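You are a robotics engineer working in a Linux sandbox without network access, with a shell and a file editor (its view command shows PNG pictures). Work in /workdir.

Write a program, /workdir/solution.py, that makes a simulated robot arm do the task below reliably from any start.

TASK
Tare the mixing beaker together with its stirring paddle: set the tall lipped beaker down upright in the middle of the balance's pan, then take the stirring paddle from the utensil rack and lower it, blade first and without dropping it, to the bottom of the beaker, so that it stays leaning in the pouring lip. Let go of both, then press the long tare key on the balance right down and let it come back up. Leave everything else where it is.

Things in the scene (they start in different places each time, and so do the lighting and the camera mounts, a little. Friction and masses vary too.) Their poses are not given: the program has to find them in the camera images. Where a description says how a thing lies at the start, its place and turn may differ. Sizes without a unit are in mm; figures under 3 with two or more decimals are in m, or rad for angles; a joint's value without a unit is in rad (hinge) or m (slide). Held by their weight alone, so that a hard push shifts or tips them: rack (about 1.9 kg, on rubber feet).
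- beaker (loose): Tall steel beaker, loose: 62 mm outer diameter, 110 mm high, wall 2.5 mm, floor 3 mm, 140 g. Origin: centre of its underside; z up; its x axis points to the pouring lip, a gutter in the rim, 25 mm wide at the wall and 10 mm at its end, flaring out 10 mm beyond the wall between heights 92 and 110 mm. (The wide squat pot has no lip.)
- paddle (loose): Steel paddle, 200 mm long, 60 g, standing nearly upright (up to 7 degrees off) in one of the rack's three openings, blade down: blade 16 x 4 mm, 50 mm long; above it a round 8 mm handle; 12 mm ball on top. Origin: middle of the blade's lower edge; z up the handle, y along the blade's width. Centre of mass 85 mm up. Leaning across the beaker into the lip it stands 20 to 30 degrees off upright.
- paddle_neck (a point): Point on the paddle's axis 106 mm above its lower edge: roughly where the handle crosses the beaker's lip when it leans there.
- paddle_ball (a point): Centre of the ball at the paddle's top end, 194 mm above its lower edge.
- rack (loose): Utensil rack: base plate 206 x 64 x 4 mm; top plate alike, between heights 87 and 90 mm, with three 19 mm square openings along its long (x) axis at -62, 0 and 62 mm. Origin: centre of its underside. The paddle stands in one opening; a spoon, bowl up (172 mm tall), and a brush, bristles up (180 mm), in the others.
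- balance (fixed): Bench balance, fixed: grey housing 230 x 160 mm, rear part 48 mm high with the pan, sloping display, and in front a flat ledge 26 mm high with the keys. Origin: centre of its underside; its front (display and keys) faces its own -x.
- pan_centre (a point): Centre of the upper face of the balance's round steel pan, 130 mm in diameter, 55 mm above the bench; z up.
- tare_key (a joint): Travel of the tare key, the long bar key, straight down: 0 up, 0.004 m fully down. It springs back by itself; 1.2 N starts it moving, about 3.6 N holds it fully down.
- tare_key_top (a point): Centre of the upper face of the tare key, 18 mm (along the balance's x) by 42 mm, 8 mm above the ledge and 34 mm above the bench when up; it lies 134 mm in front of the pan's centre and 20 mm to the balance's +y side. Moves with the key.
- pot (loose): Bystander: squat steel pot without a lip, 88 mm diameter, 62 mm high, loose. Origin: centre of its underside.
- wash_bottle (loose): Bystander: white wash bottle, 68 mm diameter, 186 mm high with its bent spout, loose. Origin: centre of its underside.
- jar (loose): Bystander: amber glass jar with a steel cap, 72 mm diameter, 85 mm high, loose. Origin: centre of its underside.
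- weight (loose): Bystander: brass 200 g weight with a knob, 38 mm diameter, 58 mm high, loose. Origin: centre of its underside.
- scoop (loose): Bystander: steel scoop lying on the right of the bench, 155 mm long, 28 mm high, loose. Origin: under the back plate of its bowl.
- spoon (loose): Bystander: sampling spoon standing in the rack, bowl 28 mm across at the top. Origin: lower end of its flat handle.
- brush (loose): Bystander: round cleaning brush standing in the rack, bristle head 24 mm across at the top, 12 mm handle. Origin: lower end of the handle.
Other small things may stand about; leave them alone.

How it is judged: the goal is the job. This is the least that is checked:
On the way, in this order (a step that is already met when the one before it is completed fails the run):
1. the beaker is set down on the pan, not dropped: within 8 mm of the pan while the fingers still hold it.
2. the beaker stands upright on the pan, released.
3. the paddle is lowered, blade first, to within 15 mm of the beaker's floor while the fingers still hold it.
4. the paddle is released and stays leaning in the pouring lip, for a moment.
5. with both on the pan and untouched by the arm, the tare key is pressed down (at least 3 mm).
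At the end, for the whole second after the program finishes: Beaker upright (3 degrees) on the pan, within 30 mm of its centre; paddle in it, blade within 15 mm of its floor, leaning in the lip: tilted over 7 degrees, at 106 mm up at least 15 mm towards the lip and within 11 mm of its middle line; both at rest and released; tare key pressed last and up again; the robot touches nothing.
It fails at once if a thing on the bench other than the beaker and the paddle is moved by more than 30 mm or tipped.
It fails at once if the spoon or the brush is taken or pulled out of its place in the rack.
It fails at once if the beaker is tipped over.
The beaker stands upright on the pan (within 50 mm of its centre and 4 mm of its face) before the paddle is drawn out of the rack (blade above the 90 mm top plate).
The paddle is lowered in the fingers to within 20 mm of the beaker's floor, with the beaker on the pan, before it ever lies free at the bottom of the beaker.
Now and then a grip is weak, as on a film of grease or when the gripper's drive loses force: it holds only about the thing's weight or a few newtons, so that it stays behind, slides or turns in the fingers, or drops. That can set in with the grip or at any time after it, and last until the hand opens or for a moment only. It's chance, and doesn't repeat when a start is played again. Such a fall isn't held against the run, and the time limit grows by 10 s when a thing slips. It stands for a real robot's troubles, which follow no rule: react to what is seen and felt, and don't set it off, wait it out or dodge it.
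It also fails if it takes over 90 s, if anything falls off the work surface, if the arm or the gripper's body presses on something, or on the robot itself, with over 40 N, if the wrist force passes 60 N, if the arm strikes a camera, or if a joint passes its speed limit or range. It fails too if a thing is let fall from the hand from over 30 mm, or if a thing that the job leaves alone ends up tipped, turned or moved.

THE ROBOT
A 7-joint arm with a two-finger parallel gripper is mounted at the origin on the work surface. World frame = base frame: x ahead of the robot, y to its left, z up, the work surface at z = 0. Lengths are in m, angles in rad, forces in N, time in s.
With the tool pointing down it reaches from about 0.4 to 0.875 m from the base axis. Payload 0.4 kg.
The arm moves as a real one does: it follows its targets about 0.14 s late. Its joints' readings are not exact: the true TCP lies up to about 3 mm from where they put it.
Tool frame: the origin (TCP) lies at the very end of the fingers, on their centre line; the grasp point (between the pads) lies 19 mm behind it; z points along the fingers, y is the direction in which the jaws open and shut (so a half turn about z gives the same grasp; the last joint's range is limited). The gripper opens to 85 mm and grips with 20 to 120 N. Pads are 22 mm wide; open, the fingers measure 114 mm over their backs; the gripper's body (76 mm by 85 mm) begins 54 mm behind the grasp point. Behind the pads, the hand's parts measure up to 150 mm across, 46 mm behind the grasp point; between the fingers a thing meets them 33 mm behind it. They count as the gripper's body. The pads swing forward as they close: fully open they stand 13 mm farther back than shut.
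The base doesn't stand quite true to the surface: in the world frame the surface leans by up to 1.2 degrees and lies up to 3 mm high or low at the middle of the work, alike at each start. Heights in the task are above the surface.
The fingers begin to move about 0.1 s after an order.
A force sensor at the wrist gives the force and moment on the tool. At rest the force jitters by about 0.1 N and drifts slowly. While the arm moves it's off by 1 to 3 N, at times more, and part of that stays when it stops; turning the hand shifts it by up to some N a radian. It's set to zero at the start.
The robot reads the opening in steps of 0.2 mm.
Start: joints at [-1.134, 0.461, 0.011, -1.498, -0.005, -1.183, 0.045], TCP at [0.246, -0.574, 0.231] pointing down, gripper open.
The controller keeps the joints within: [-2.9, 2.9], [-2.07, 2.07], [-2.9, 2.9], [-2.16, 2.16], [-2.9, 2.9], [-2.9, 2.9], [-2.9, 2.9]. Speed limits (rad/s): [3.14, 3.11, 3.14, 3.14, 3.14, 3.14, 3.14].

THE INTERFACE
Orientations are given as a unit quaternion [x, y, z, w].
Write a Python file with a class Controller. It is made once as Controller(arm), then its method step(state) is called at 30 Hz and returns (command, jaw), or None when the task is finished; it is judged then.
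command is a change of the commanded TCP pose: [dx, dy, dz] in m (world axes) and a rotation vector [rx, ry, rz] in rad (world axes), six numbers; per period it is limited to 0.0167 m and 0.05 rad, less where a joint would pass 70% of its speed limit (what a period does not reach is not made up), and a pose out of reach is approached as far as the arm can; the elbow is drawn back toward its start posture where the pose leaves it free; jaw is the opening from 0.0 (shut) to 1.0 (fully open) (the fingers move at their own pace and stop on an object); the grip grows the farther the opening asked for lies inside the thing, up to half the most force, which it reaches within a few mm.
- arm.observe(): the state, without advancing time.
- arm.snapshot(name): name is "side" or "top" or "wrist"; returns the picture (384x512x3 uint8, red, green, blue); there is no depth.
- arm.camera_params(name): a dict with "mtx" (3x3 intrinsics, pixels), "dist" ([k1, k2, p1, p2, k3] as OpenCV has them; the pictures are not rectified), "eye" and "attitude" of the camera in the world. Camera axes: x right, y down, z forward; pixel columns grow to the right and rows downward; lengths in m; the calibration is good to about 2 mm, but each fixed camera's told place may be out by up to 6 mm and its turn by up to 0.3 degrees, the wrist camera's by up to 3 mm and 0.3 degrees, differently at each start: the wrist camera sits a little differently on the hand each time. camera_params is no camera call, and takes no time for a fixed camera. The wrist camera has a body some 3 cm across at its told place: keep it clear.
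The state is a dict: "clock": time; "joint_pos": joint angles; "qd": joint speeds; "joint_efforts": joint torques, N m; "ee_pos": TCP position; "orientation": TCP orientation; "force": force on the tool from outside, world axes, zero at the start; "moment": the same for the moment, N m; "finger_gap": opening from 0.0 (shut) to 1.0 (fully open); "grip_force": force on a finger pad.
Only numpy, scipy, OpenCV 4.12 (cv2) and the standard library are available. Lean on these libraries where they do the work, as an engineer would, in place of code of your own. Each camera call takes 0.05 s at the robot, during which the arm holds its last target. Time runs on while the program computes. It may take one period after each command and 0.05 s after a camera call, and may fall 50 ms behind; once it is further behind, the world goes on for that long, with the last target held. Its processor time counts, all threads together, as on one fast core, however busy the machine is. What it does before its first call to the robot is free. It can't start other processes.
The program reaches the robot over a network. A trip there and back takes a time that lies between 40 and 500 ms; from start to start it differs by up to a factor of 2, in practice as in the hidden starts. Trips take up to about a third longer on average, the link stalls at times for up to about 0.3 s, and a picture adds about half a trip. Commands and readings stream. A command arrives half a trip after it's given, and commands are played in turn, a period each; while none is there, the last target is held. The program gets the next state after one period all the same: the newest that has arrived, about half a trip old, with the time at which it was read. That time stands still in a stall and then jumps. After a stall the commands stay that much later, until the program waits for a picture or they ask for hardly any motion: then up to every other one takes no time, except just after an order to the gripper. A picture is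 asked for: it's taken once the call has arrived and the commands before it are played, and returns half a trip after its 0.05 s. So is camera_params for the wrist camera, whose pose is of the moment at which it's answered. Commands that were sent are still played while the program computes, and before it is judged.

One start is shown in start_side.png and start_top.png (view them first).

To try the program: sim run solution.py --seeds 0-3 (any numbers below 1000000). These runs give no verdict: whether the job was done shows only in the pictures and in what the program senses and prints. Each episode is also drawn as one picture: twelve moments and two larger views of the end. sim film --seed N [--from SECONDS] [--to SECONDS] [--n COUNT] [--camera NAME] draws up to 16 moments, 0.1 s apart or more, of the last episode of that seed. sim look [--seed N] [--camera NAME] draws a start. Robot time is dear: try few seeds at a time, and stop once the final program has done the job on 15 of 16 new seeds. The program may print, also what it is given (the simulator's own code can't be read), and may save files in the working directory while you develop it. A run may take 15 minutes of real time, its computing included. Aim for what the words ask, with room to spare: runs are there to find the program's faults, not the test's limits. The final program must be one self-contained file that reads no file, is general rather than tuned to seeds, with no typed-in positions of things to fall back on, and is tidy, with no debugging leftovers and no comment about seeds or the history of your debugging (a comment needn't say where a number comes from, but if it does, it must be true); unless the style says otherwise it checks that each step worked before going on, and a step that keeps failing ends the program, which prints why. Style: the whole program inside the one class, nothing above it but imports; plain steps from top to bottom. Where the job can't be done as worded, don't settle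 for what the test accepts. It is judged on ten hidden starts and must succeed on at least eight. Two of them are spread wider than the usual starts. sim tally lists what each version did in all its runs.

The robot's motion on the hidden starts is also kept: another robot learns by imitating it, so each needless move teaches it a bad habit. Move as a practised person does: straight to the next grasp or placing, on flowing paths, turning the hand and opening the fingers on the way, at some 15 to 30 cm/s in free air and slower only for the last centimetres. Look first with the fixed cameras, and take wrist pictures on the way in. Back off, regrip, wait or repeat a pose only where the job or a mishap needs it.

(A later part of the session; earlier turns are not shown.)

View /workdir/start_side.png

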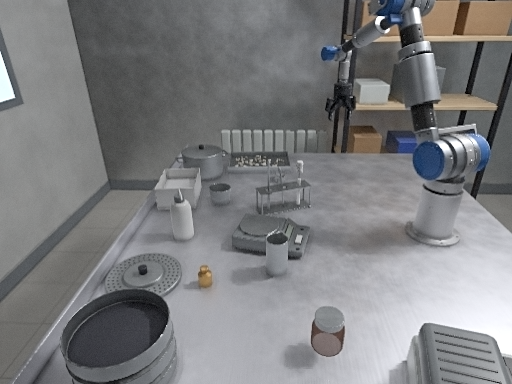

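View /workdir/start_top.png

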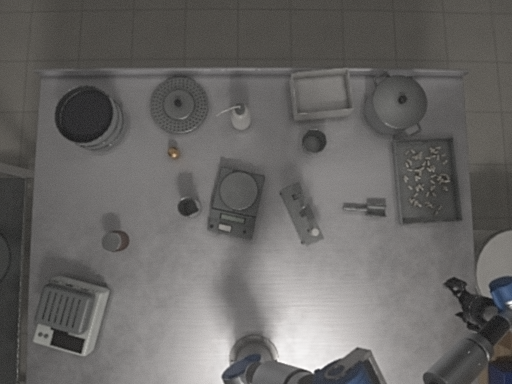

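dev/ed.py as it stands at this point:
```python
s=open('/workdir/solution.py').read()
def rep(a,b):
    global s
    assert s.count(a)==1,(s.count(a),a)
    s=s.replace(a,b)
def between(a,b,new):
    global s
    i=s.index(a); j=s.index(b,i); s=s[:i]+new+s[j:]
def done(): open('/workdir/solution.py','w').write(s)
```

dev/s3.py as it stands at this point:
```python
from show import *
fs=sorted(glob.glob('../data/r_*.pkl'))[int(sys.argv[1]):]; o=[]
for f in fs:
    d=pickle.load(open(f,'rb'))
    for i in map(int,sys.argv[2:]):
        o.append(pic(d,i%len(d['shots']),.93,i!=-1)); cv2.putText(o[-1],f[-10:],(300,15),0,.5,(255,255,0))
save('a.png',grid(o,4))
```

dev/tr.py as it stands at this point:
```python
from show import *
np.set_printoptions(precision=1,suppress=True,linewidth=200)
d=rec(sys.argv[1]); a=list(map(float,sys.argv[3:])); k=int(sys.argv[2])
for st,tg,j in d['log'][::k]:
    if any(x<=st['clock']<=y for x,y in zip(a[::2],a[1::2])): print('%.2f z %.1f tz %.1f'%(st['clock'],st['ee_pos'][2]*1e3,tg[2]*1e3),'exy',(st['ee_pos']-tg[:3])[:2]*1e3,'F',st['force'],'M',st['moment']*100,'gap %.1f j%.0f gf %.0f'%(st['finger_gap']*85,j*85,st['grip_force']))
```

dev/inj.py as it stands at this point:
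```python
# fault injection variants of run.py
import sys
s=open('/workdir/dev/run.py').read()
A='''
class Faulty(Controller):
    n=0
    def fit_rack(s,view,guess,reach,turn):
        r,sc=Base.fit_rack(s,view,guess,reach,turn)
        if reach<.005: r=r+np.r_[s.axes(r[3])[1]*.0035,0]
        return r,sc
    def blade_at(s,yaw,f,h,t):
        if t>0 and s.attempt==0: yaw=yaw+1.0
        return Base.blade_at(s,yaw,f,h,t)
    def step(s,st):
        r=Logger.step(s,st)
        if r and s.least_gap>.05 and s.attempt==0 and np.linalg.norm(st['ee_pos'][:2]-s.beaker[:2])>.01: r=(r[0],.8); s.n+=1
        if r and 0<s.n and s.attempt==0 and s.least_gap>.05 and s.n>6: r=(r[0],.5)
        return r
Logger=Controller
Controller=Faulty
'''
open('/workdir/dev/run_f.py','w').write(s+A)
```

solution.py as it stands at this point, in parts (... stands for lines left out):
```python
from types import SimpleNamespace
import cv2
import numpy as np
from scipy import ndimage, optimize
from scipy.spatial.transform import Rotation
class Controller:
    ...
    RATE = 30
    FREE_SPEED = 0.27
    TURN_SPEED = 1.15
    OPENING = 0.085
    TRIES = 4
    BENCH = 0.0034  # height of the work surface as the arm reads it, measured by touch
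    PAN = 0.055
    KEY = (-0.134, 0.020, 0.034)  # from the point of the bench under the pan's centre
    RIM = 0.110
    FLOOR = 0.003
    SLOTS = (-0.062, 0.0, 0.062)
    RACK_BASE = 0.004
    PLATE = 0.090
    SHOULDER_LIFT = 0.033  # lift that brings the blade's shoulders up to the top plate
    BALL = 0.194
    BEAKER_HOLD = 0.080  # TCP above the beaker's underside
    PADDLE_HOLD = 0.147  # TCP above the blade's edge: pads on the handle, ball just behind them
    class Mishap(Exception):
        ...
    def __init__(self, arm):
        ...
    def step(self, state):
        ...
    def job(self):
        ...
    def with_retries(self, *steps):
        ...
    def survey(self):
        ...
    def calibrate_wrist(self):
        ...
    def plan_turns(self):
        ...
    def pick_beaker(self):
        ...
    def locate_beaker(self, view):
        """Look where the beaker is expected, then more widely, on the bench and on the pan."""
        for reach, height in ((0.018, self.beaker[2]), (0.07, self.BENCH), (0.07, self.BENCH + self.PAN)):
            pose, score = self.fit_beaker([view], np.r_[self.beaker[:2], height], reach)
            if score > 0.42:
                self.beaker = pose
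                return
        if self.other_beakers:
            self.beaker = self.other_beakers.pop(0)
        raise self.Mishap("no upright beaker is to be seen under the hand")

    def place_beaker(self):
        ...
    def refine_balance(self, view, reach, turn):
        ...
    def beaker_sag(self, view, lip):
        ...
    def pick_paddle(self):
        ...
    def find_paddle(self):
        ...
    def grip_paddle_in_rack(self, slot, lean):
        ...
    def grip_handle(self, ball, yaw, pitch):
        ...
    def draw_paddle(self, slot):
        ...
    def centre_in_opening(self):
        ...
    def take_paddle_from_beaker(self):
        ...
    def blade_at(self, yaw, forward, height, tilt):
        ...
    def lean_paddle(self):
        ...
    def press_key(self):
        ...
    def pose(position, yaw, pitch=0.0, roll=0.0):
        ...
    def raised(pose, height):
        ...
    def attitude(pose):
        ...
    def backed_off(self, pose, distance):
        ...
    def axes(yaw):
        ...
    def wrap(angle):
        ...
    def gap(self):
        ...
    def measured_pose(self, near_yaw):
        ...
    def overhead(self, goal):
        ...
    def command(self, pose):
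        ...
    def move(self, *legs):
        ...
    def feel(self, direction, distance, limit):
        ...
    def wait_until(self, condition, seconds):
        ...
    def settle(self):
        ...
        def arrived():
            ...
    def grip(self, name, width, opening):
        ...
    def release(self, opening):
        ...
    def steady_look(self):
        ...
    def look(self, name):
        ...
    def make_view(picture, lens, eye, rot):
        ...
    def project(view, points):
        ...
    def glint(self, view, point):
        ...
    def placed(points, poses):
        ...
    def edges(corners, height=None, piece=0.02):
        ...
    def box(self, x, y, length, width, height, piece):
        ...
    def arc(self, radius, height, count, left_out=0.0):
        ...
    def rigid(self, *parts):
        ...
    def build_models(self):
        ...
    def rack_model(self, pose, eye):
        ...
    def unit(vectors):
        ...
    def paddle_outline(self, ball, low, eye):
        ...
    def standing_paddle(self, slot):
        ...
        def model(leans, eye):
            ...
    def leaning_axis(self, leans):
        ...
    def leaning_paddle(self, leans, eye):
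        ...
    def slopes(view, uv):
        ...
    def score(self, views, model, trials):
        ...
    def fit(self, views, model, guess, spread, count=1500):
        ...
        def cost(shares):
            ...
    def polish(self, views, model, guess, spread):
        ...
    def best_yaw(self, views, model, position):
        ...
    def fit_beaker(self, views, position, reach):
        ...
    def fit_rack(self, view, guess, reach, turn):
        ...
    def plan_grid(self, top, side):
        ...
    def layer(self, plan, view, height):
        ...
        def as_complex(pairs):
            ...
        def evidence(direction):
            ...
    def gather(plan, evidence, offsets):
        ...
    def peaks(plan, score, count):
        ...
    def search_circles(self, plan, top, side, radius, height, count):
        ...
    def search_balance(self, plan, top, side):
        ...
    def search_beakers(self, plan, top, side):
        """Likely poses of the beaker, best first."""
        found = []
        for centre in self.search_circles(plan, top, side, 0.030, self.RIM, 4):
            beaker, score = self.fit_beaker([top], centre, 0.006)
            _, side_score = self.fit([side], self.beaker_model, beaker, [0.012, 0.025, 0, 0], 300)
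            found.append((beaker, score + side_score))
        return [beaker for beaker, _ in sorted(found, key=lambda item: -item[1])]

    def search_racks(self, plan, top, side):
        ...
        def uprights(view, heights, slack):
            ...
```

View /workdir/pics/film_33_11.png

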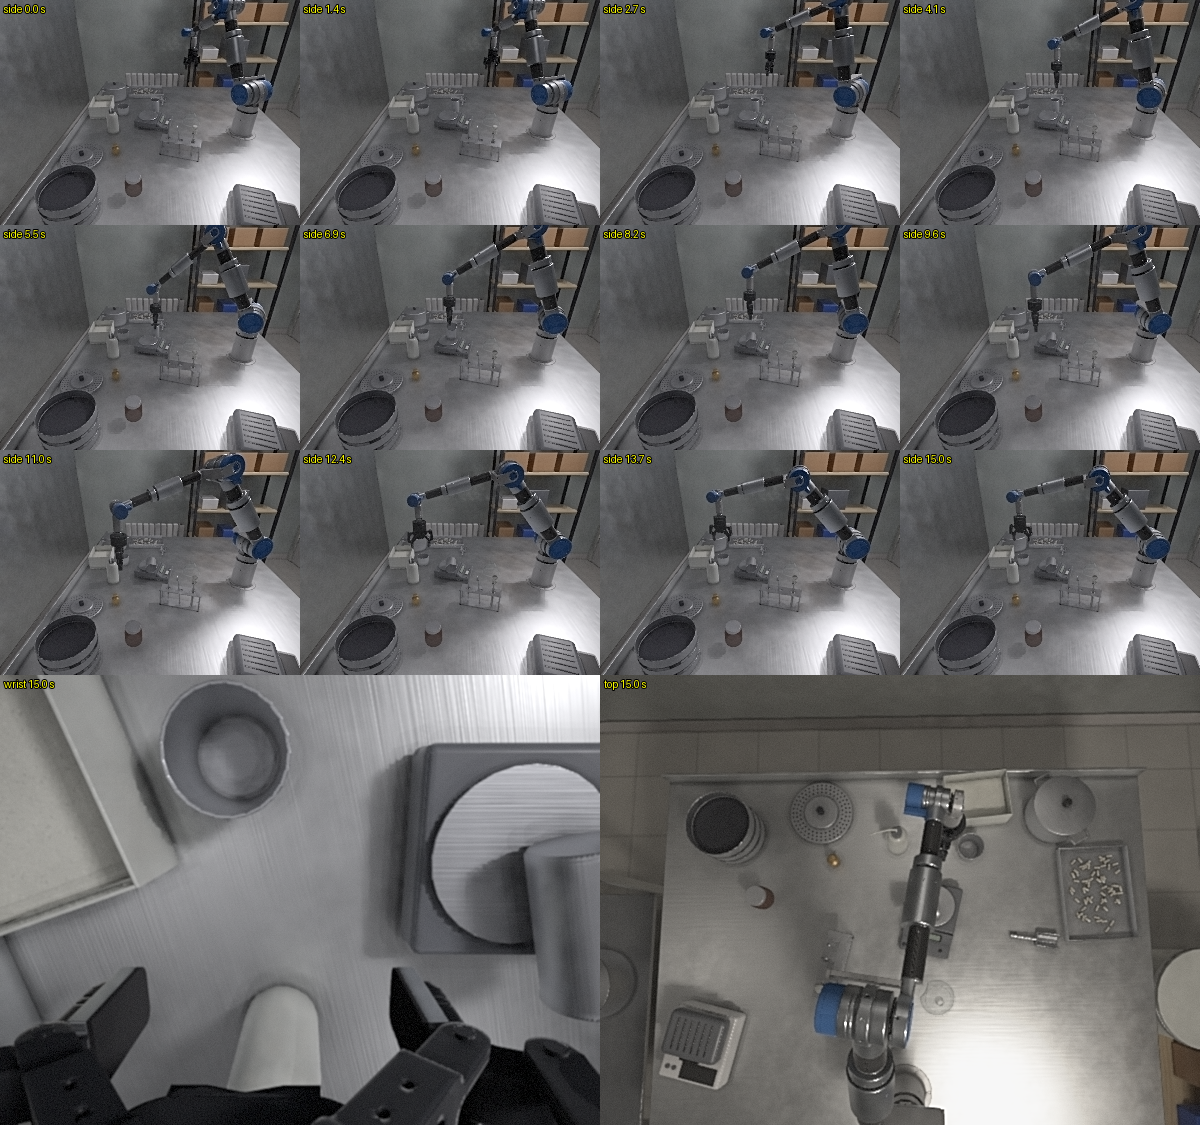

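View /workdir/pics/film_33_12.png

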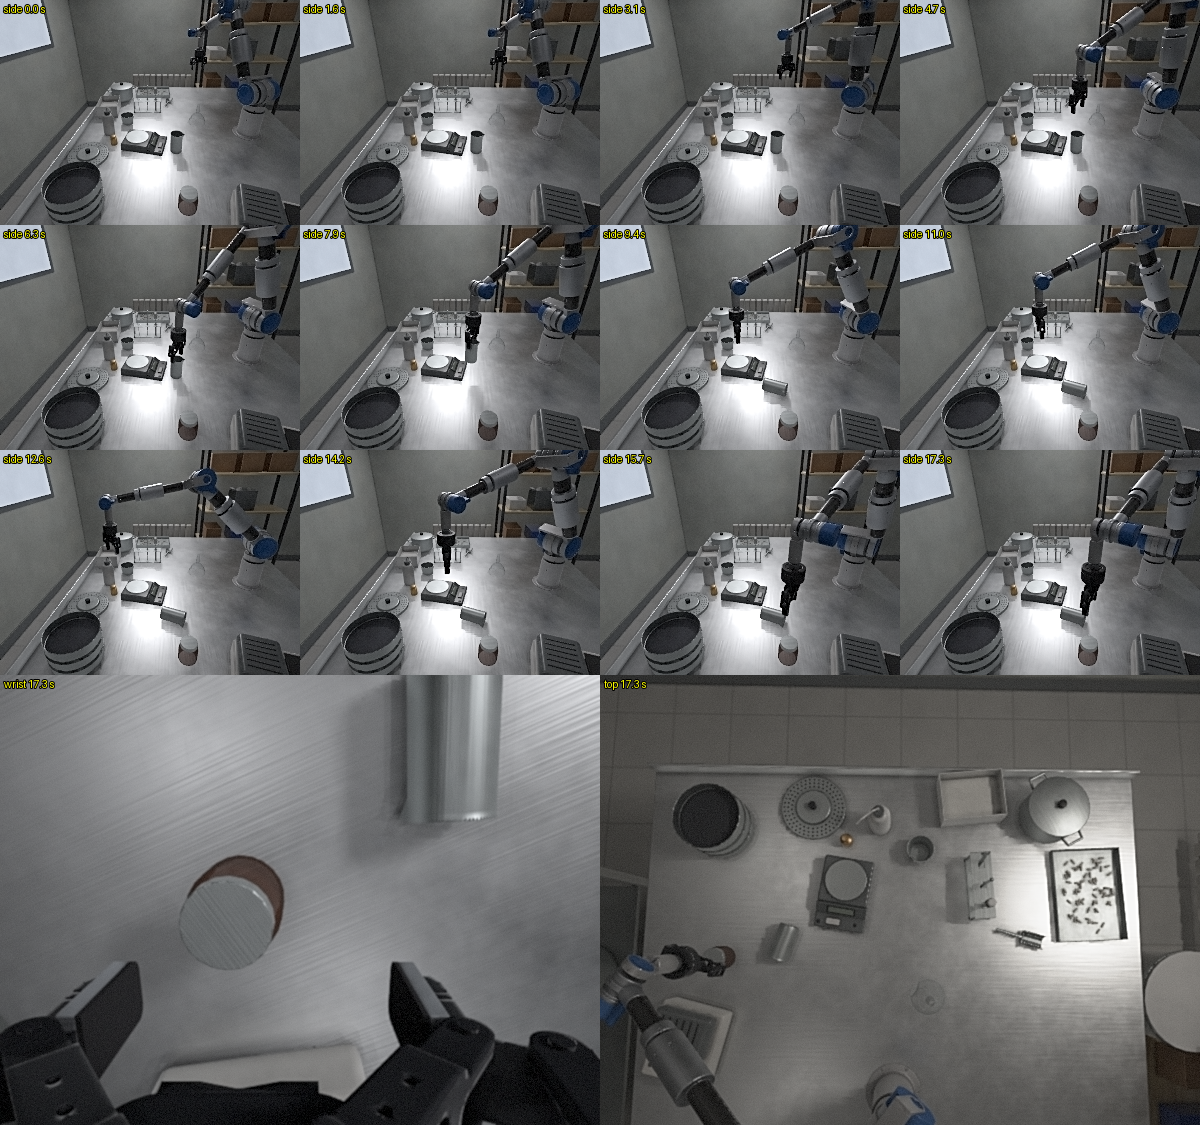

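```bash
cd /workdir/dev; python - <<'E'
from ed import *
rep('''            if score > 0.42:
                self.beaker = pose
''','''            if score > 0.44:
                self.beaker, self.other_beakers = pose, []
''')
rep('''        return [beaker for beaker, _ in sorted(found, key=lambda item: -item[1])]''','''        found.sort(key=lambda item: -item[1])
        return [beaker for beaker, score in found if score > 0.75 * found[0][1]]''')
done()
E
cd ..; python dev/mk.py; python dev/inj.py; sim run dev/run_f.py --seeds 13-13; sim run dev/run_f.py --seeds 5
```

```text
seed 13: ran (13.92 s, 0.96 s of it while the program computed)
  peaks (forces smoothed over 0.04 s; joint_speed as a share of its limit): {'wrist_N': 10.39, 'joint_speed': 0.32}
  printed:
      0.7 calibrate_wrist [ 0.0003  0.0009 -0.0007  0.    ] d [ 0.0003  0.0009 -0.0007  0.    ] 0.79
      5.7 pick_beaker [0.5747 0.4162 0.0034 0.    ] d [-0.0027 -0.0036  0.      0.    ] 0.63
      5.7 pick_beaker [0.5746 0.4162 0.0034 1.2009] d [-0.     -0.      0.      0.0625] 0.66
    Trying again: the beaker slipped out of the fingers.
      11.0 pick_beaker [0.5844 0.2259 0.0034 0.    ] d [ 0.0049 -0.015   0.      0.    ] 0.14
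      11.0 pick_beaker [0.5842 0.2255 0.0034 0.0499] d [-0.0002 -0.0004  0.     -0.0085] 0.17
      11.0 pick_beaker [0.6238 0.2221 0.0034 0.    ] d [ 0.0442 -0.0188  0.      0.    ] 0.27
      11.0 pick_beaker [0.6237 0.2224 0.0034 1.8023] d [-0.0001  0.0003  0.      0.0239] 0.33
      11.0 pick_beaker [0.6277 0.2154 0.0584 0.    ] d [ 0.0481 -0.0255  0.      0.    ] 0.24
      11.0 pick_beaker [ 0.6272  0.2155  0.0584 -0.493 ] d [-0.0005  0.0001  0.     -0.0714] 0.28
    Trying again: no upright beaker is to be seen under the hand.
      11.7 pick_beaker [0.5914 0.2245 0.0034 0.    ] d [ 0.0119 -0.0163  0.      0.    ] 0.14
      11.7 pick_beaker [0.5907 0.2243 0.0034 0.1537] d [-0.0007 -0.0002  0.      0.0153] 0.18
      11.7 pick_beaker [0.6235 0.222  0.0034 0.    ] d [ 0.044  -0.0189  0.      0.    ] 0.26
      11.7 pick_beaker [0.6228 0.2233 0.0034 1.7244] d [-0.0007  0.0013  0.     -0.054 ] 0.34
      11.7 pick_beaker [0.6275 0.2149 0.0584 0.    ] d [ 0.048 -0.026  0.     0.   ] 0.25
      11.7 pick_beaker [ 0.6271  0.2156  0.0584 -0.4878] d [-0.0004  0.0007  0.     -0.0662] 0.28
    Trying again: no upright beaker is to be seen under the hand.
      12.4 pick_beaker [0.5844 0.2261 0.0034 0.    ] d [ 0.0049 -0.0148  0.      0.    ] 0.14
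      12.4 pick_beaker [0.5848 0.2244 0.0034 0.081 ] d [ 0.0004 -0.0017  0.      0.0226] 0.16
      12.4 pick_beaker [0.6236 0.2218 0.0034 0.    ] d [ 0.0441 -0.0191  0.      0.    ] 0.26
      12.4 pick_beaker [0.6225 0.2233 0.0034 1.7261] d [-0.0011  0.0015  0.     -0.0523] 0.35
      12.4 pick_beaker [0.6274 0.2153 0.0584 0.    ] d [ 0.0478 -0.0256  0.      0.    ] 0.24
      12.4 pick_beaker [ 0.6271  0.2153  0.0584 -0.483 ] d [-0.0003  0.0001  0.      0.0186] 0.27
    Giving up: no upright beaker is to be seen under the hand.
    saved /workdir/data/r_1799225026_94048.pkl
seed 13 drawn, picture: /workdir/pics/film_34_13.png
1 run
seed 5: ran (11.85 s, 1.05 s of it while the program computed)
  peaks (forces smoothed over 0.04 s; joint_speed as a share of its limit): {'wrist_N': 20.72, 'joint_speed': 0.39}
  printed:
      0.8 calibrate_wrist [0.0026 0.0002 0.0018 0.    ] d [0.0026 0.0002 0.0018 0.    ] 0.80
      3.5 pick_beaker [ 0.5653 -0.3591  0.0034  0.    ] d [ 0.0038 -0.0034  0.      0.    ] 0.60
      3.5 pick_beaker [ 0.5652 -0.3592  0.0034  0.5   ] d [-0.     -0.      0.      0.0016] 0.62
    Trying again: the beaker slipped out of the fingers.
      8.8 pick_beaker [ 0.62   -0.2197  0.0034  0.    ] d [ 0.0093 -0.0165  0.      0.    ] 0.11
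      8.8 pick_beaker [ 0.6205 -0.2217  0.0034 -0.4993] d [ 0.0005 -0.002   0.      0.0023] 0.13
      8.8 pick_beaker [ 0.6815 -0.2043  0.0034  0.    ] d [ 0.0708 -0.0011  0.      0.    ] 0.28
      8.8 pick_beaker [ 0.6819 -0.2037  0.0034 -0.6511] d [0.0004 0.0006 0.     0.0505] 0.29
      8.8 pick_beaker [ 0.6649 -0.2257  0.0584  0.    ] d [ 0.0542 -0.0225  0.      0.    ] 0.32
      8.8 pick_beaker [ 0.6635 -0.2243  0.0584 -2.0102] d [-0.0014  0.0014  0.      0.0114] 0.32
    Trying again: no upright beaker is to be seen under the hand.
      9.6 pick_beaker [ 0.5945 -0.2127  0.0034  0.    ] d [-0.0162 -0.0095  0.      0.    ] 0.11
      9.6 pick_beaker [ 0.5929 -0.2129  0.0034  3.0678] d [-0.0016 -0.0002  0.      0.0494] 0.17
      9.6 pick_beaker [ 0.6801 -0.2079  0.0034  0.    ] d [ 0.0694 -0.0047  0.      0.    ] 0.26
      9.6 pick_beaker [ 0.6804 -0.2062  0.0034 -0.3013] d [ 0.0002  0.0017  0.     -0.0797] 0.28
      9.6 pick_beaker [ 0.6649 -0.2259  0.0584  0.    ] d [ 0.0542 -0.0227  0.      0.    ] 0.31
      9.6 pick_beaker [ 0.6635 -0.2247  0.0584 -2.023 ] d [-0.0014  0.0012  0.     -0.0014] 0.32
    Trying again: no upright beaker is to be seen under the hand.
      10.3 pick_beaker [ 0.5969 -0.2144  0.0034  0.    ] d [-0.0138 -0.0112  0.      0.    ] 0.12
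      10.3 pick_beaker [ 0.5961 -0.2138  0.0034  3.0935] d [-0.0008  0.0006  0.     -0.005 ] 0.15
      10.3 pick_beaker [ 0.6801 -0.2067  0.0034  0.    ] d [ 0.0694 -0.0035  0.      0.    ] 0.27
      10.3 pick_beaker [ 0.68   -0.2064  0.0034 -0.651 ] d [-0.0002  0.0003  0.      0.0106] 0.30
      10.3 pick_beaker [ 0.6638 -0.2251  0.0584  0.    ] d [ 0.0531 -0.0219  0.      0.    ] 0.32
      10.3 pick_beaker [ 0.6635 -0.2246  0.0584 -2.0108] d [-0.0003  0.0005  0.      0.0508] 0.32
    Giving up: no upright beaker is to be seen under the hand.
    saved /workdir/data/r_1799225076_98757.pkl
seed 5 drawn, picture: /workdir/pics/film_35_5.png
1 run
```

```bash
cd /workdir/dev; python s3.py -2 3 4; sim film --seed 5 --from 6.2 --to 7.7 --n 12; python tr.py 98757 2 5.6 7.6 | cut -c1-60,85-
```

View /workdir/pics/a.png

```text
picture: /workdir/dev/pics/part_0_5.png
5.63 z 110.6 tz 170.7 exy [-4.  -2.1] F [ 1.8 -0.8 -2.1] M [0.4 j45 gf 65
5.70 z 125.0 tz 176.8 exy [ -4.9 -11.2] F [ 2.7 -0.9 -1. ] M 60.4 j45 gf 65
5.77 z 138.2 tz 179.1 exy [ -8.1 -25. ] F [ 2.3 -0.3 -0.7] M 60.4 j45 gf 65
5.83 z 150.2 tz 179.2 exy [-12.6 -41.3] F [ 2.1 -1.1 -0.3] M 60.4 j45 gf 65
5.90 z 161.0 tz 178.8 exy [-17.3 -57.6] F [ 1.8 -1.1 -0.3] M 60.4 j45 gf 65
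5.97 z 169.9 tz 178.3 exy [-21.7 -72.3] F [ 0.7 -2.2 -0.7] M 60.4 j45 gf 65
6.03 z 176.9 tz 177.8 exy [-22.9 -82.5] F [ 2.  -2.6 -0.6] M 60.4 j45 gf 65
6.10 z 180.2 tz 177.3 exy [-22.7 -86.1] F [ 1.9 -1.1 -0.8] M 60.4 j45 gf 65
6.17 z 180.8 tz 176.8 exy [-23.  -85.9] F [ 2.2 -0.3 -1. ] M 60.4 j45 gf 65
6.23 z 180.5 tz 176.4 exy [-22.8 -85.4] F [ 1.1 -0.1 -1.5] M 60.4 j45 gf 65
6.30 z 180.1 tz 175.9 exy [-22.6 -85.1] F [ 0.4  0.  -1.7] M.0 j45 gf 8
6.37 z 179.9 tz 175.4 exy [-22.4 -85.2] F [ 2.  -0.  -0.6] M.8 j45 gf 0
6.43 z 179.7 tz 174.9 exy [-22.2 -85.2] F [ 1.9 -0.5 -0.6] M.0 j45 gf 0
6.50 z 179.3 tz 174.5 exy [-22.1 -85.2] F [ 2.4 -1.  -0.7] M.7 j45 gf 0
6.57 z 178.8 tz 174.0 exy [-22.1 -85.2] F [ 1.8 -0.8 -0.4] M.5 j45 gf 0
6.63 z 178.4 tz 174.0 exy [-17.2 -67.8] F [1.7 0.4 0. ] M [-j85 gf 0
6.70 z 177.9 tz 174.0 exy [-12.3 -50.5] F [0.6 0.8 1.5] M [-j85 gf 0
6.77 z 177.5 tz 174.0 exy [ -7.4 -33.2] F [-0.7 -0.9 -0.6] M.6 j85 gf 0
6.83 z 177.1 tz 174.0 exy [ -2.6 -16.2] F [ 1.3  0.7 -0.8] M.6 j85 gf 0
6.90 z 177.0 tz 174.0 exy [ 0.5 -4.7] F [ 1.3  1.8 -0.8] M [ j85 gf 0
6.97 z 176.9 tz 174.0 exy [ 1.3 -0.3] F [ 0.8  0.6 -0.5] M [ j85 gf 0
7.03 z 176.9 tz 174.0 exy [1.6 1.2] F [ 0.8  0.4 -0.2] M [ 285 gf 0
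7.09 z 176.9 tz 174.1 exy [1.2 0.4] F [0.4 0.  0.1] M [ 0.5 gf 0
7.17 z 176.9 tz 175.1 exy [ 0.5 -0.7] F [ 0.3 -0.   0.2] M [ j85 gf 0
7.22 z 176.9 tz 178.5 exy [ 0. -1.] F [ 0.6 -0.2  0. ] M [-085 gf 0
7.30 z 176.8 tz 185.1 exy [-0.4 -0.9] F [ 0.6 -0.1 -0. ] M [ j85 gf 0
7.36 z 176.8 tz 194.0 exy [-0.6 -0.4] F [0.6 0.1 0.2] M [-0.5 gf 0
7.43 z 176.3 tz 202.6 exy [-0.6  1.7] F [ 0.4 -0.  -0.2] M [ j85 gf 0
7.50 z 177.1 tz 208.4 exy [0.6 7.8] F [ 1.   0.  -0.2] M [ 185 gf 0
7.57 z 179.4 tz 210.2 exy [ 3.4 19.3] F [ 0.6 -0.1 -0.3] M [ j85 gf 0
```

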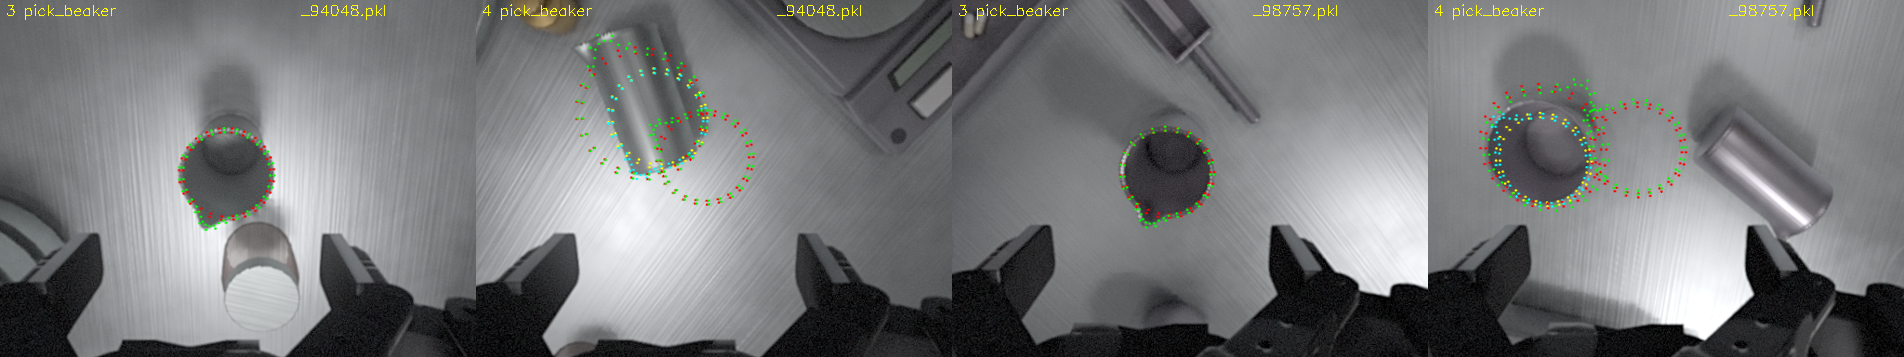

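```bash
cd /workdir; python - <<'E'
s=open('dev/inj.py').read()
s=s.replace("np.linalg.norm(st['ee_pos'][:2]-s.beaker[:2])>.01","np.linalg.norm(st['ee_pos'][:2]-s.balance[:2])<.01 and s.speed<.06")
open('dev/inj.py','w').write(s)
E
python dev/inj.py; sim run dev/run_f.py --seeds 11-12
```

```text
seed 11: ran (90.61 s, 1.42 s of it while the program computed)
  peaks (forces smoothed over 0.04 s; joint_speed as a share of its limit): {'wrist_N': 16.31, 'joint_speed': 0.44}
  printed:
      0.9 calibrate_wrist [-0.0019  0.0004  0.0016  0.    ] d [-0.0019  0.0004  0.0016  0.    ] 0.78
      3.7 pick_beaker [ 0.5383 -0.2341  0.0034  0.    ] d [ 0.0067 -0.0005  0.      0.    ] 0.63
      3.7 pick_beaker [ 0.5383 -0.2341  0.0034 -2.7207] d [ 0.      0.      0.     -0.0191] 0.67
      7.2 place_beaker [ 0.581  -0.1004  0.0034 -0.251 ] d [ 0.0076 -0.0006  0.     -0.0169] 0.50
      7.2 place_beaker [ 0.5745 -0.0975  0.0889 -2.5903] d [0.0022 0.0026 0.0005 0.    ] 0.12
      7.2 place_beaker [ 0.5687 -0.0985  0.07   -2.5903] d [-0.0036  0.0015 -0.0023  0.    ] 0.25
    Trying again: the beaker slipped out of the fingers.
      8.8 pick_beaker [ 0.5655 -0.0966  0.0034  0.    ] d [-0.0068  0.0035  0.      0.    ] 0.28
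      8.8 pick_beaker [ 0.5655 -0.0977  0.0034  1.6762] d [ 0.0001 -0.0011  0.     -0.1022] 0.29
      8.8 pick_beaker [ 0.5649 -0.0947  0.0034  0.    ] d [-0.0073  0.0054  0.      0.    ] 0.27
      8.8 pick_beaker [ 0.5648 -0.0948  0.0034  2.0105] d [-0.0001 -0.0001  0.     -0.0079] 0.30
      8.8 pick_beaker [ 0.5755 -0.099   0.0584  0.    ] d [0.0032 0.0011 0.     0.    ] 0.53
      8.8 pick_beaker [ 0.5758 -0.0989  0.0584 -2.6645] d [ 0.0003  0.0001  0.     -0.0029] 0.58
      11.1 place_beaker [ 0.5821 -0.101   0.0034 -0.2242] d [ 0.0011 -0.0007  0.      0.0268] 0.41
      11.1 place_beaker [ 0.5815 -0.0997  0.0903 -2.6072] d [ 0.0004  0.0001 -0.0009  0.    ] 0.43
      11.1 place_beaker [ 0.5813 -0.0997  0.0901 -2.6072] d [0.0003 0.0002 0.0149 0.    ] 0.44
      13.1 place_beaker [ 0.5825 -0.1005  0.0584 -2.6072] d [0.0004 0.0005 0.     0.    ] 0.49
      15.6 pick_paddle [ 0.3998  0.2191  0.0034 -0.2454] d [-0.0002  0.0031  0.     -0.001 ] 0.45
      15.6 pick_paddle [ 0.4441  0.2746  0.0034 -0.2471] d [-0.0159  0.0106  0.     -0.0027] 0.19
      15.6 pick_paddle [ 0.3509  0.2315  0.0034 -0.245 ] d [-0.0131  0.0075  0.     -0.0007] 0.32
      15.6 pick_paddle [ 0.0232 -0.0173 -0.0014] d [ 0.0232 -0.0173 -0.0014] 0.42
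      15.6 pick_paddle [ 0.022  -0.016   0.0043] d [ 0.022  -0.016   0.0043] 0.30
      15.6 pick_paddle [0.0013 0.0008 0.0005] d [0.0013 0.0008 0.0005] 0.61
      17.9 pick_paddle [ 0.4006  0.2206  0.0034 -0.2557] d [ 0.0008  0.0015  0.     -0.0103] 0.23
    The blade caught under the plate: feeling for the middle of the opening.
    The blade caught under the plate: feeling for the middle of the opening.
    Trying again: the blade keeps catching under the rack's top plate.
      32.9 pick_paddle [ 0.4021  0.2186  0.0034 -0.2399] d [0.0021 0.0026 0.     0.0044] 0.42
      32.9 pick_paddle [ 0.4486  0.2505  0.0034 -0.2355] d [-0.0114 -0.0135  0.      0.0089] 0.24
      32.9 pick_paddle [ 0.3475  0.2323  0.0034 -0.2475] d [-0.0165  0.0083  0.     -0.0032] 0.29
      32.9 pick_paddle [ 0.0239 -0.0116 -0.0022] d [ 0.0239 -0.0116 -0.0022] 0.44
      32.9 pick_paddle [ 0.0217 -0.0094  0.0037] d [ 0.0217 -0.0094  0.0037] 0.30
      32.9 pick_paddle [0.016  0.0104 0.0059] d [0.016  0.0104 0.0059] 0.62
      35.4 pick_paddle [ 0.4014  0.2207  0.0034 -0.2433] d [-0.0007  0.0021  0.     -0.0034] 0.25
    The blade caught under the plate: feeling for the middle of the opening.
    The blade caught under the plate: feeling for the middle of the opening.
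    Trying again: the blade keeps catching under the rack's top plate.
      52.4 pick_paddle [ 0.4026  0.2196  0.0034 -0.2317] d [0.0026 0.0036 0.     0.0127] 0.46
      52.4 pick_paddle [ 0.4634  0.2718  0.0034 -0.2404] d [0.0034 0.0078 0.     0.004 ] 0.19
      52.4 pick_paddle [ 0.3475  0.2329  0.0034 -0.2334] d [-0.0165  0.0089  0.      0.0109] 0.32
      52.4 pick_paddle [ 0.0103 -0.0069 -0.0021] d [ 0.0103 -0.0069 -0.0021] 0.42
      52.4 pick_paddle [ 0.0184 -0.0161 -0.006 ] d [ 0.0184 -0.0161 -0.006 ] 0.30
      52.4 pick_paddle [0.0171 0.0113 0.0062] d [0.0171 0.0113 0.0062] 0.52
      54.9 pick_paddle [ 0.4025  0.2206  0.0034 -0.2269] d [-0.0001  0.001   0.      0.0048] 0.27
    The blade caught under the plate: feeling for the middle of the opening.
    The blade caught under the plate: feeling for the middle of the opening.
    Trying again: the blade keeps catching under the rack's top plate.
      73.4 pick_paddle [ 0.4038  0.2211  0.0034 -0.2191] d [0.0038 0.0051 0.     0.0252] 0.45
      73.4 pick_paddle [ 0.4446  0.278   0.0034 -0.232 ] d [-0.0154  0.014   0.      0.0123] 0.19
      73.4 pick_paddle [ 0.3545  0.2318  0.0034 -0.2094] d [-0.0095  0.0078  0.      0.0349] 0.33
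      73.4 pick_paddle [ 0.0224 -0.0176 -0.0021] d [ 0.0224 -0.0176 -0.0021] 0.42
      73.4 pick_paddle [ 0.0218 -0.0157  0.005 ] d [ 0.0218 -0.0157  0.005 ] 0.32
      73.4 pick_paddle [0.0166 0.0094 0.0058] d [0.0166 0.0094 0.0058] 0.62
      75.8 pick_paddle [ 0.4049  0.2212  0.0034 -0.2091] d [0.0011 0.0001 0.     0.01  ] 0.27
    The blade caught under the plate: feeling for the middle of the opening.
    The blade caught under the plate: feeling for the middle of the opening.
    Giving up: the blade keeps catching under the rack's top plate.
    saved /workdir/data/r_1799225448_102462.pkl
seed 12: stopped at 90.00 s: out of time (90.0 s, 1.37 s of it while the program computed)
  peaks (forces smoothed over 0.04 s; joint_speed as a share of its limit): {'wrist_N': 14.6, 'joint_speed': 0.36}
  printed:
      1.0 calibrate_wrist [ 0.0013 -0.0008 -0.0014  0.    ] d [ 0.0013 -0.0008 -0.0014  0.    ] 0.81
      5.2 pick_beaker [0.444  0.2013 0.0034 0.    ] d [-0.0012 -0.0019  0.      0.    ] 0.58
      5.2 pick_beaker [0.444  0.2014 0.0034 3.0416] d [0.     0.     0.     0.0231] 0.64
      8.9 place_beaker [ 0.6572  0.1529  0.0034 -0.1588] d [ 0.0012 -0.0042  0.      0.0078] 0.42
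      8.9 place_beaker [0.6573 0.1561 0.09   3.7604] d [ 0.0007  0.     -0.0003  0.    ] 0.40
      8.9 place_beaker [0.6572 0.156  0.0896 3.7604] d [ 0.0006 -0.0001  0.0153  0.    ] 0.40
    Trying again: the beaker slipped out of the fingers.
      11.0 pick_beaker [0.6402 0.1552 0.0034 0.    ] d [-0.0162 -0.0013  0.      0.    ] 0.24
      11.0 pick_beaker [ 0.6409  0.1567  0.0034 -2.1823] d [0.0006 0.0015 0.     0.0793] 0.26
      11.0 pick_beaker [0.6365 0.1522 0.0034 0.    ] d [-0.0199 -0.0043  0.      0.    ] 0.26
      11.0 pick_beaker [0.6361 0.1519 0.0034 0.8349] d [-0.0004 -0.0003  0.     -0.0635] 0.29
      11.0 pick_beaker [0.6534 0.1597 0.0584 0.    ] d [-0.0031  0.0032  0.      0.    ] 0.53
      11.0 pick_beaker [ 0.6536  0.1599  0.0584 -2.4748] d [0.0002 0.0002 0.     0.0268] 0.54
      13.8 place_beaker [ 0.6564  0.1541  0.0034 -0.1507] d [-0.0008  0.0012  0.      0.0081] 0.44
      13.8 place_beaker [ 0.6578  0.1538  0.0893 -2.515 ] d [ 0.0006  0.0004 -0.0021  0.    ] 0.39
      13.8 place_beaker [ 0.6574  0.1537  0.0878 -2.515 ] d [0.0003 0.0003 0.0124 0.    ] 0.42
      15.9 place_beaker [ 0.6581  0.1548  0.0584 -2.515 ] d [0.0016 0.0007 0.     0.    ] 0.39
      18.4 pick_paddle [ 0.6393 -0.2683  0.0034  0.0725] d [-0.0047 -0.0043  0.      0.0376] 0.46
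      18.4 pick_paddle [ 0.643  -0.2034  0.0034  0.0644] d [ 0.011  -0.0154  0.     -0.0403] 0.25
      18.4 pick_paddle [ 0.0102 -0.0072  0.0011] d [ 0.0102 -0.0072  0.0011] 0.48
      18.4 pick_paddle [ 0.0011  0.0002 -0.0002] d [ 0.0011  0.0002 -0.0002] 0.83
      18.4 pick_paddle [ 0.0184  0.0153 -0.0011] d [ 0.0184  0.0153 -0.0011] 0.44
      20.7 pick_paddle [ 0.6395 -0.2686  0.0034  0.0673] d [ 0.0002 -0.0003  0.     -0.0053] 0.29
    The blade caught under the plate: feeling for the middle of the opening.
    The blade caught under the plate: feeling for the middle of the opening.
    Trying again: the blade keeps catching under the rack's top plate.
      43.7 pick_paddle [ 0.6392 -0.2673  0.0034  0.0694] d [-0.0048 -0.0033  0.      0.0345] 0.41
      43.7 pick_paddle [-0.0115 -0.0165  0.0017] d [-0.0115 -0.0165  0.0017] 0.41
      43.7 pick_paddle [0.0138 0.0053 0.0051] d [0.0138 0.0053 0.0051] 0.78
      43.7 pick_paddle [0.0179 0.008  0.0056] d [0.0179 0.008  0.0056] 0.51
      45.9 pick_paddle [ 0.6383 -0.2691  0.0034  0.0689] d [-0.0009 -0.0018  0.     -0.0005] 0.32
    The blade caught under the plate: feeling for the middle of the opening.
    The blade caught under the plate: feeling for the middle of the opening.
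    Trying again: the blade keeps catching under the rack's top plate.
      62.2 pick_paddle [ 0.6404 -0.2671  0.0034  0.073 ] d [-0.0036 -0.0031  0.      0.0381] 0.53
      62.2 pick_paddle [ 0.6239 -0.2021  0.0034  0.0962] d [-0.0081 -0.0141  0.     -0.0085] 0.31
      62.2 pick_paddle [-0.0049 -0.0124  0.0024] d [-0.0049 -0.0124  0.0024] 0.41
      62.2 pick_paddle [0.0143 0.0063 0.0053] d [0.0143 0.0063 0.0053] 0.85
      62.2 pick_paddle [0.0177 0.0203 0.0065] d [0.0177 0.0203 0.0065] 0.50
      64.9 pick_paddle [ 0.64   -0.2681  0.0034  0.063 ] d [-0.0003 -0.001   0.     -0.01  ] 0.26
    The blade caught under the plate: feeling for the middle of the opening.
    The blade caught under the plate: feeling for the middle of the opening.
    Trying again: the blade keeps catching under the rack's top plate.
      81.6 pick_paddle [ 0.6404 -0.2672  0.0034  0.0729] d [-0.0036 -0.0032  0.      0.038 ] 0.49
      81.6 pick_paddle [ 0.6333 -0.2034  0.0034  0.0664] d [ 0.0013 -0.0154  0.     -0.0383] 0.28
      81.6 pick_paddle [-0.0048 -0.018   0.0019] d [-0.0048 -0.018   0.0019] 0.44
      81.6 pick_paddle [0.0123 0.0057 0.0047] d [0.0123 0.0057 0.0047] 0.83
      81.6 pick_paddle [0.0177 0.0143 0.0065] d [0.0177 0.0143 0.0065] 0.49
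      83.9 pick_paddle [ 0.64   -0.2683  0.0034  0.0675] d [-0.0004 -0.0011  0.     -0.0055] 0.28
    The blade caught under the plate: feeling for the middle of the opening.
seed 11 drawn, picture: /workdir/pics/film_37_11.png
seed 12 drawn, picture: /workdir/pics/film_37_12.png
2 run
```

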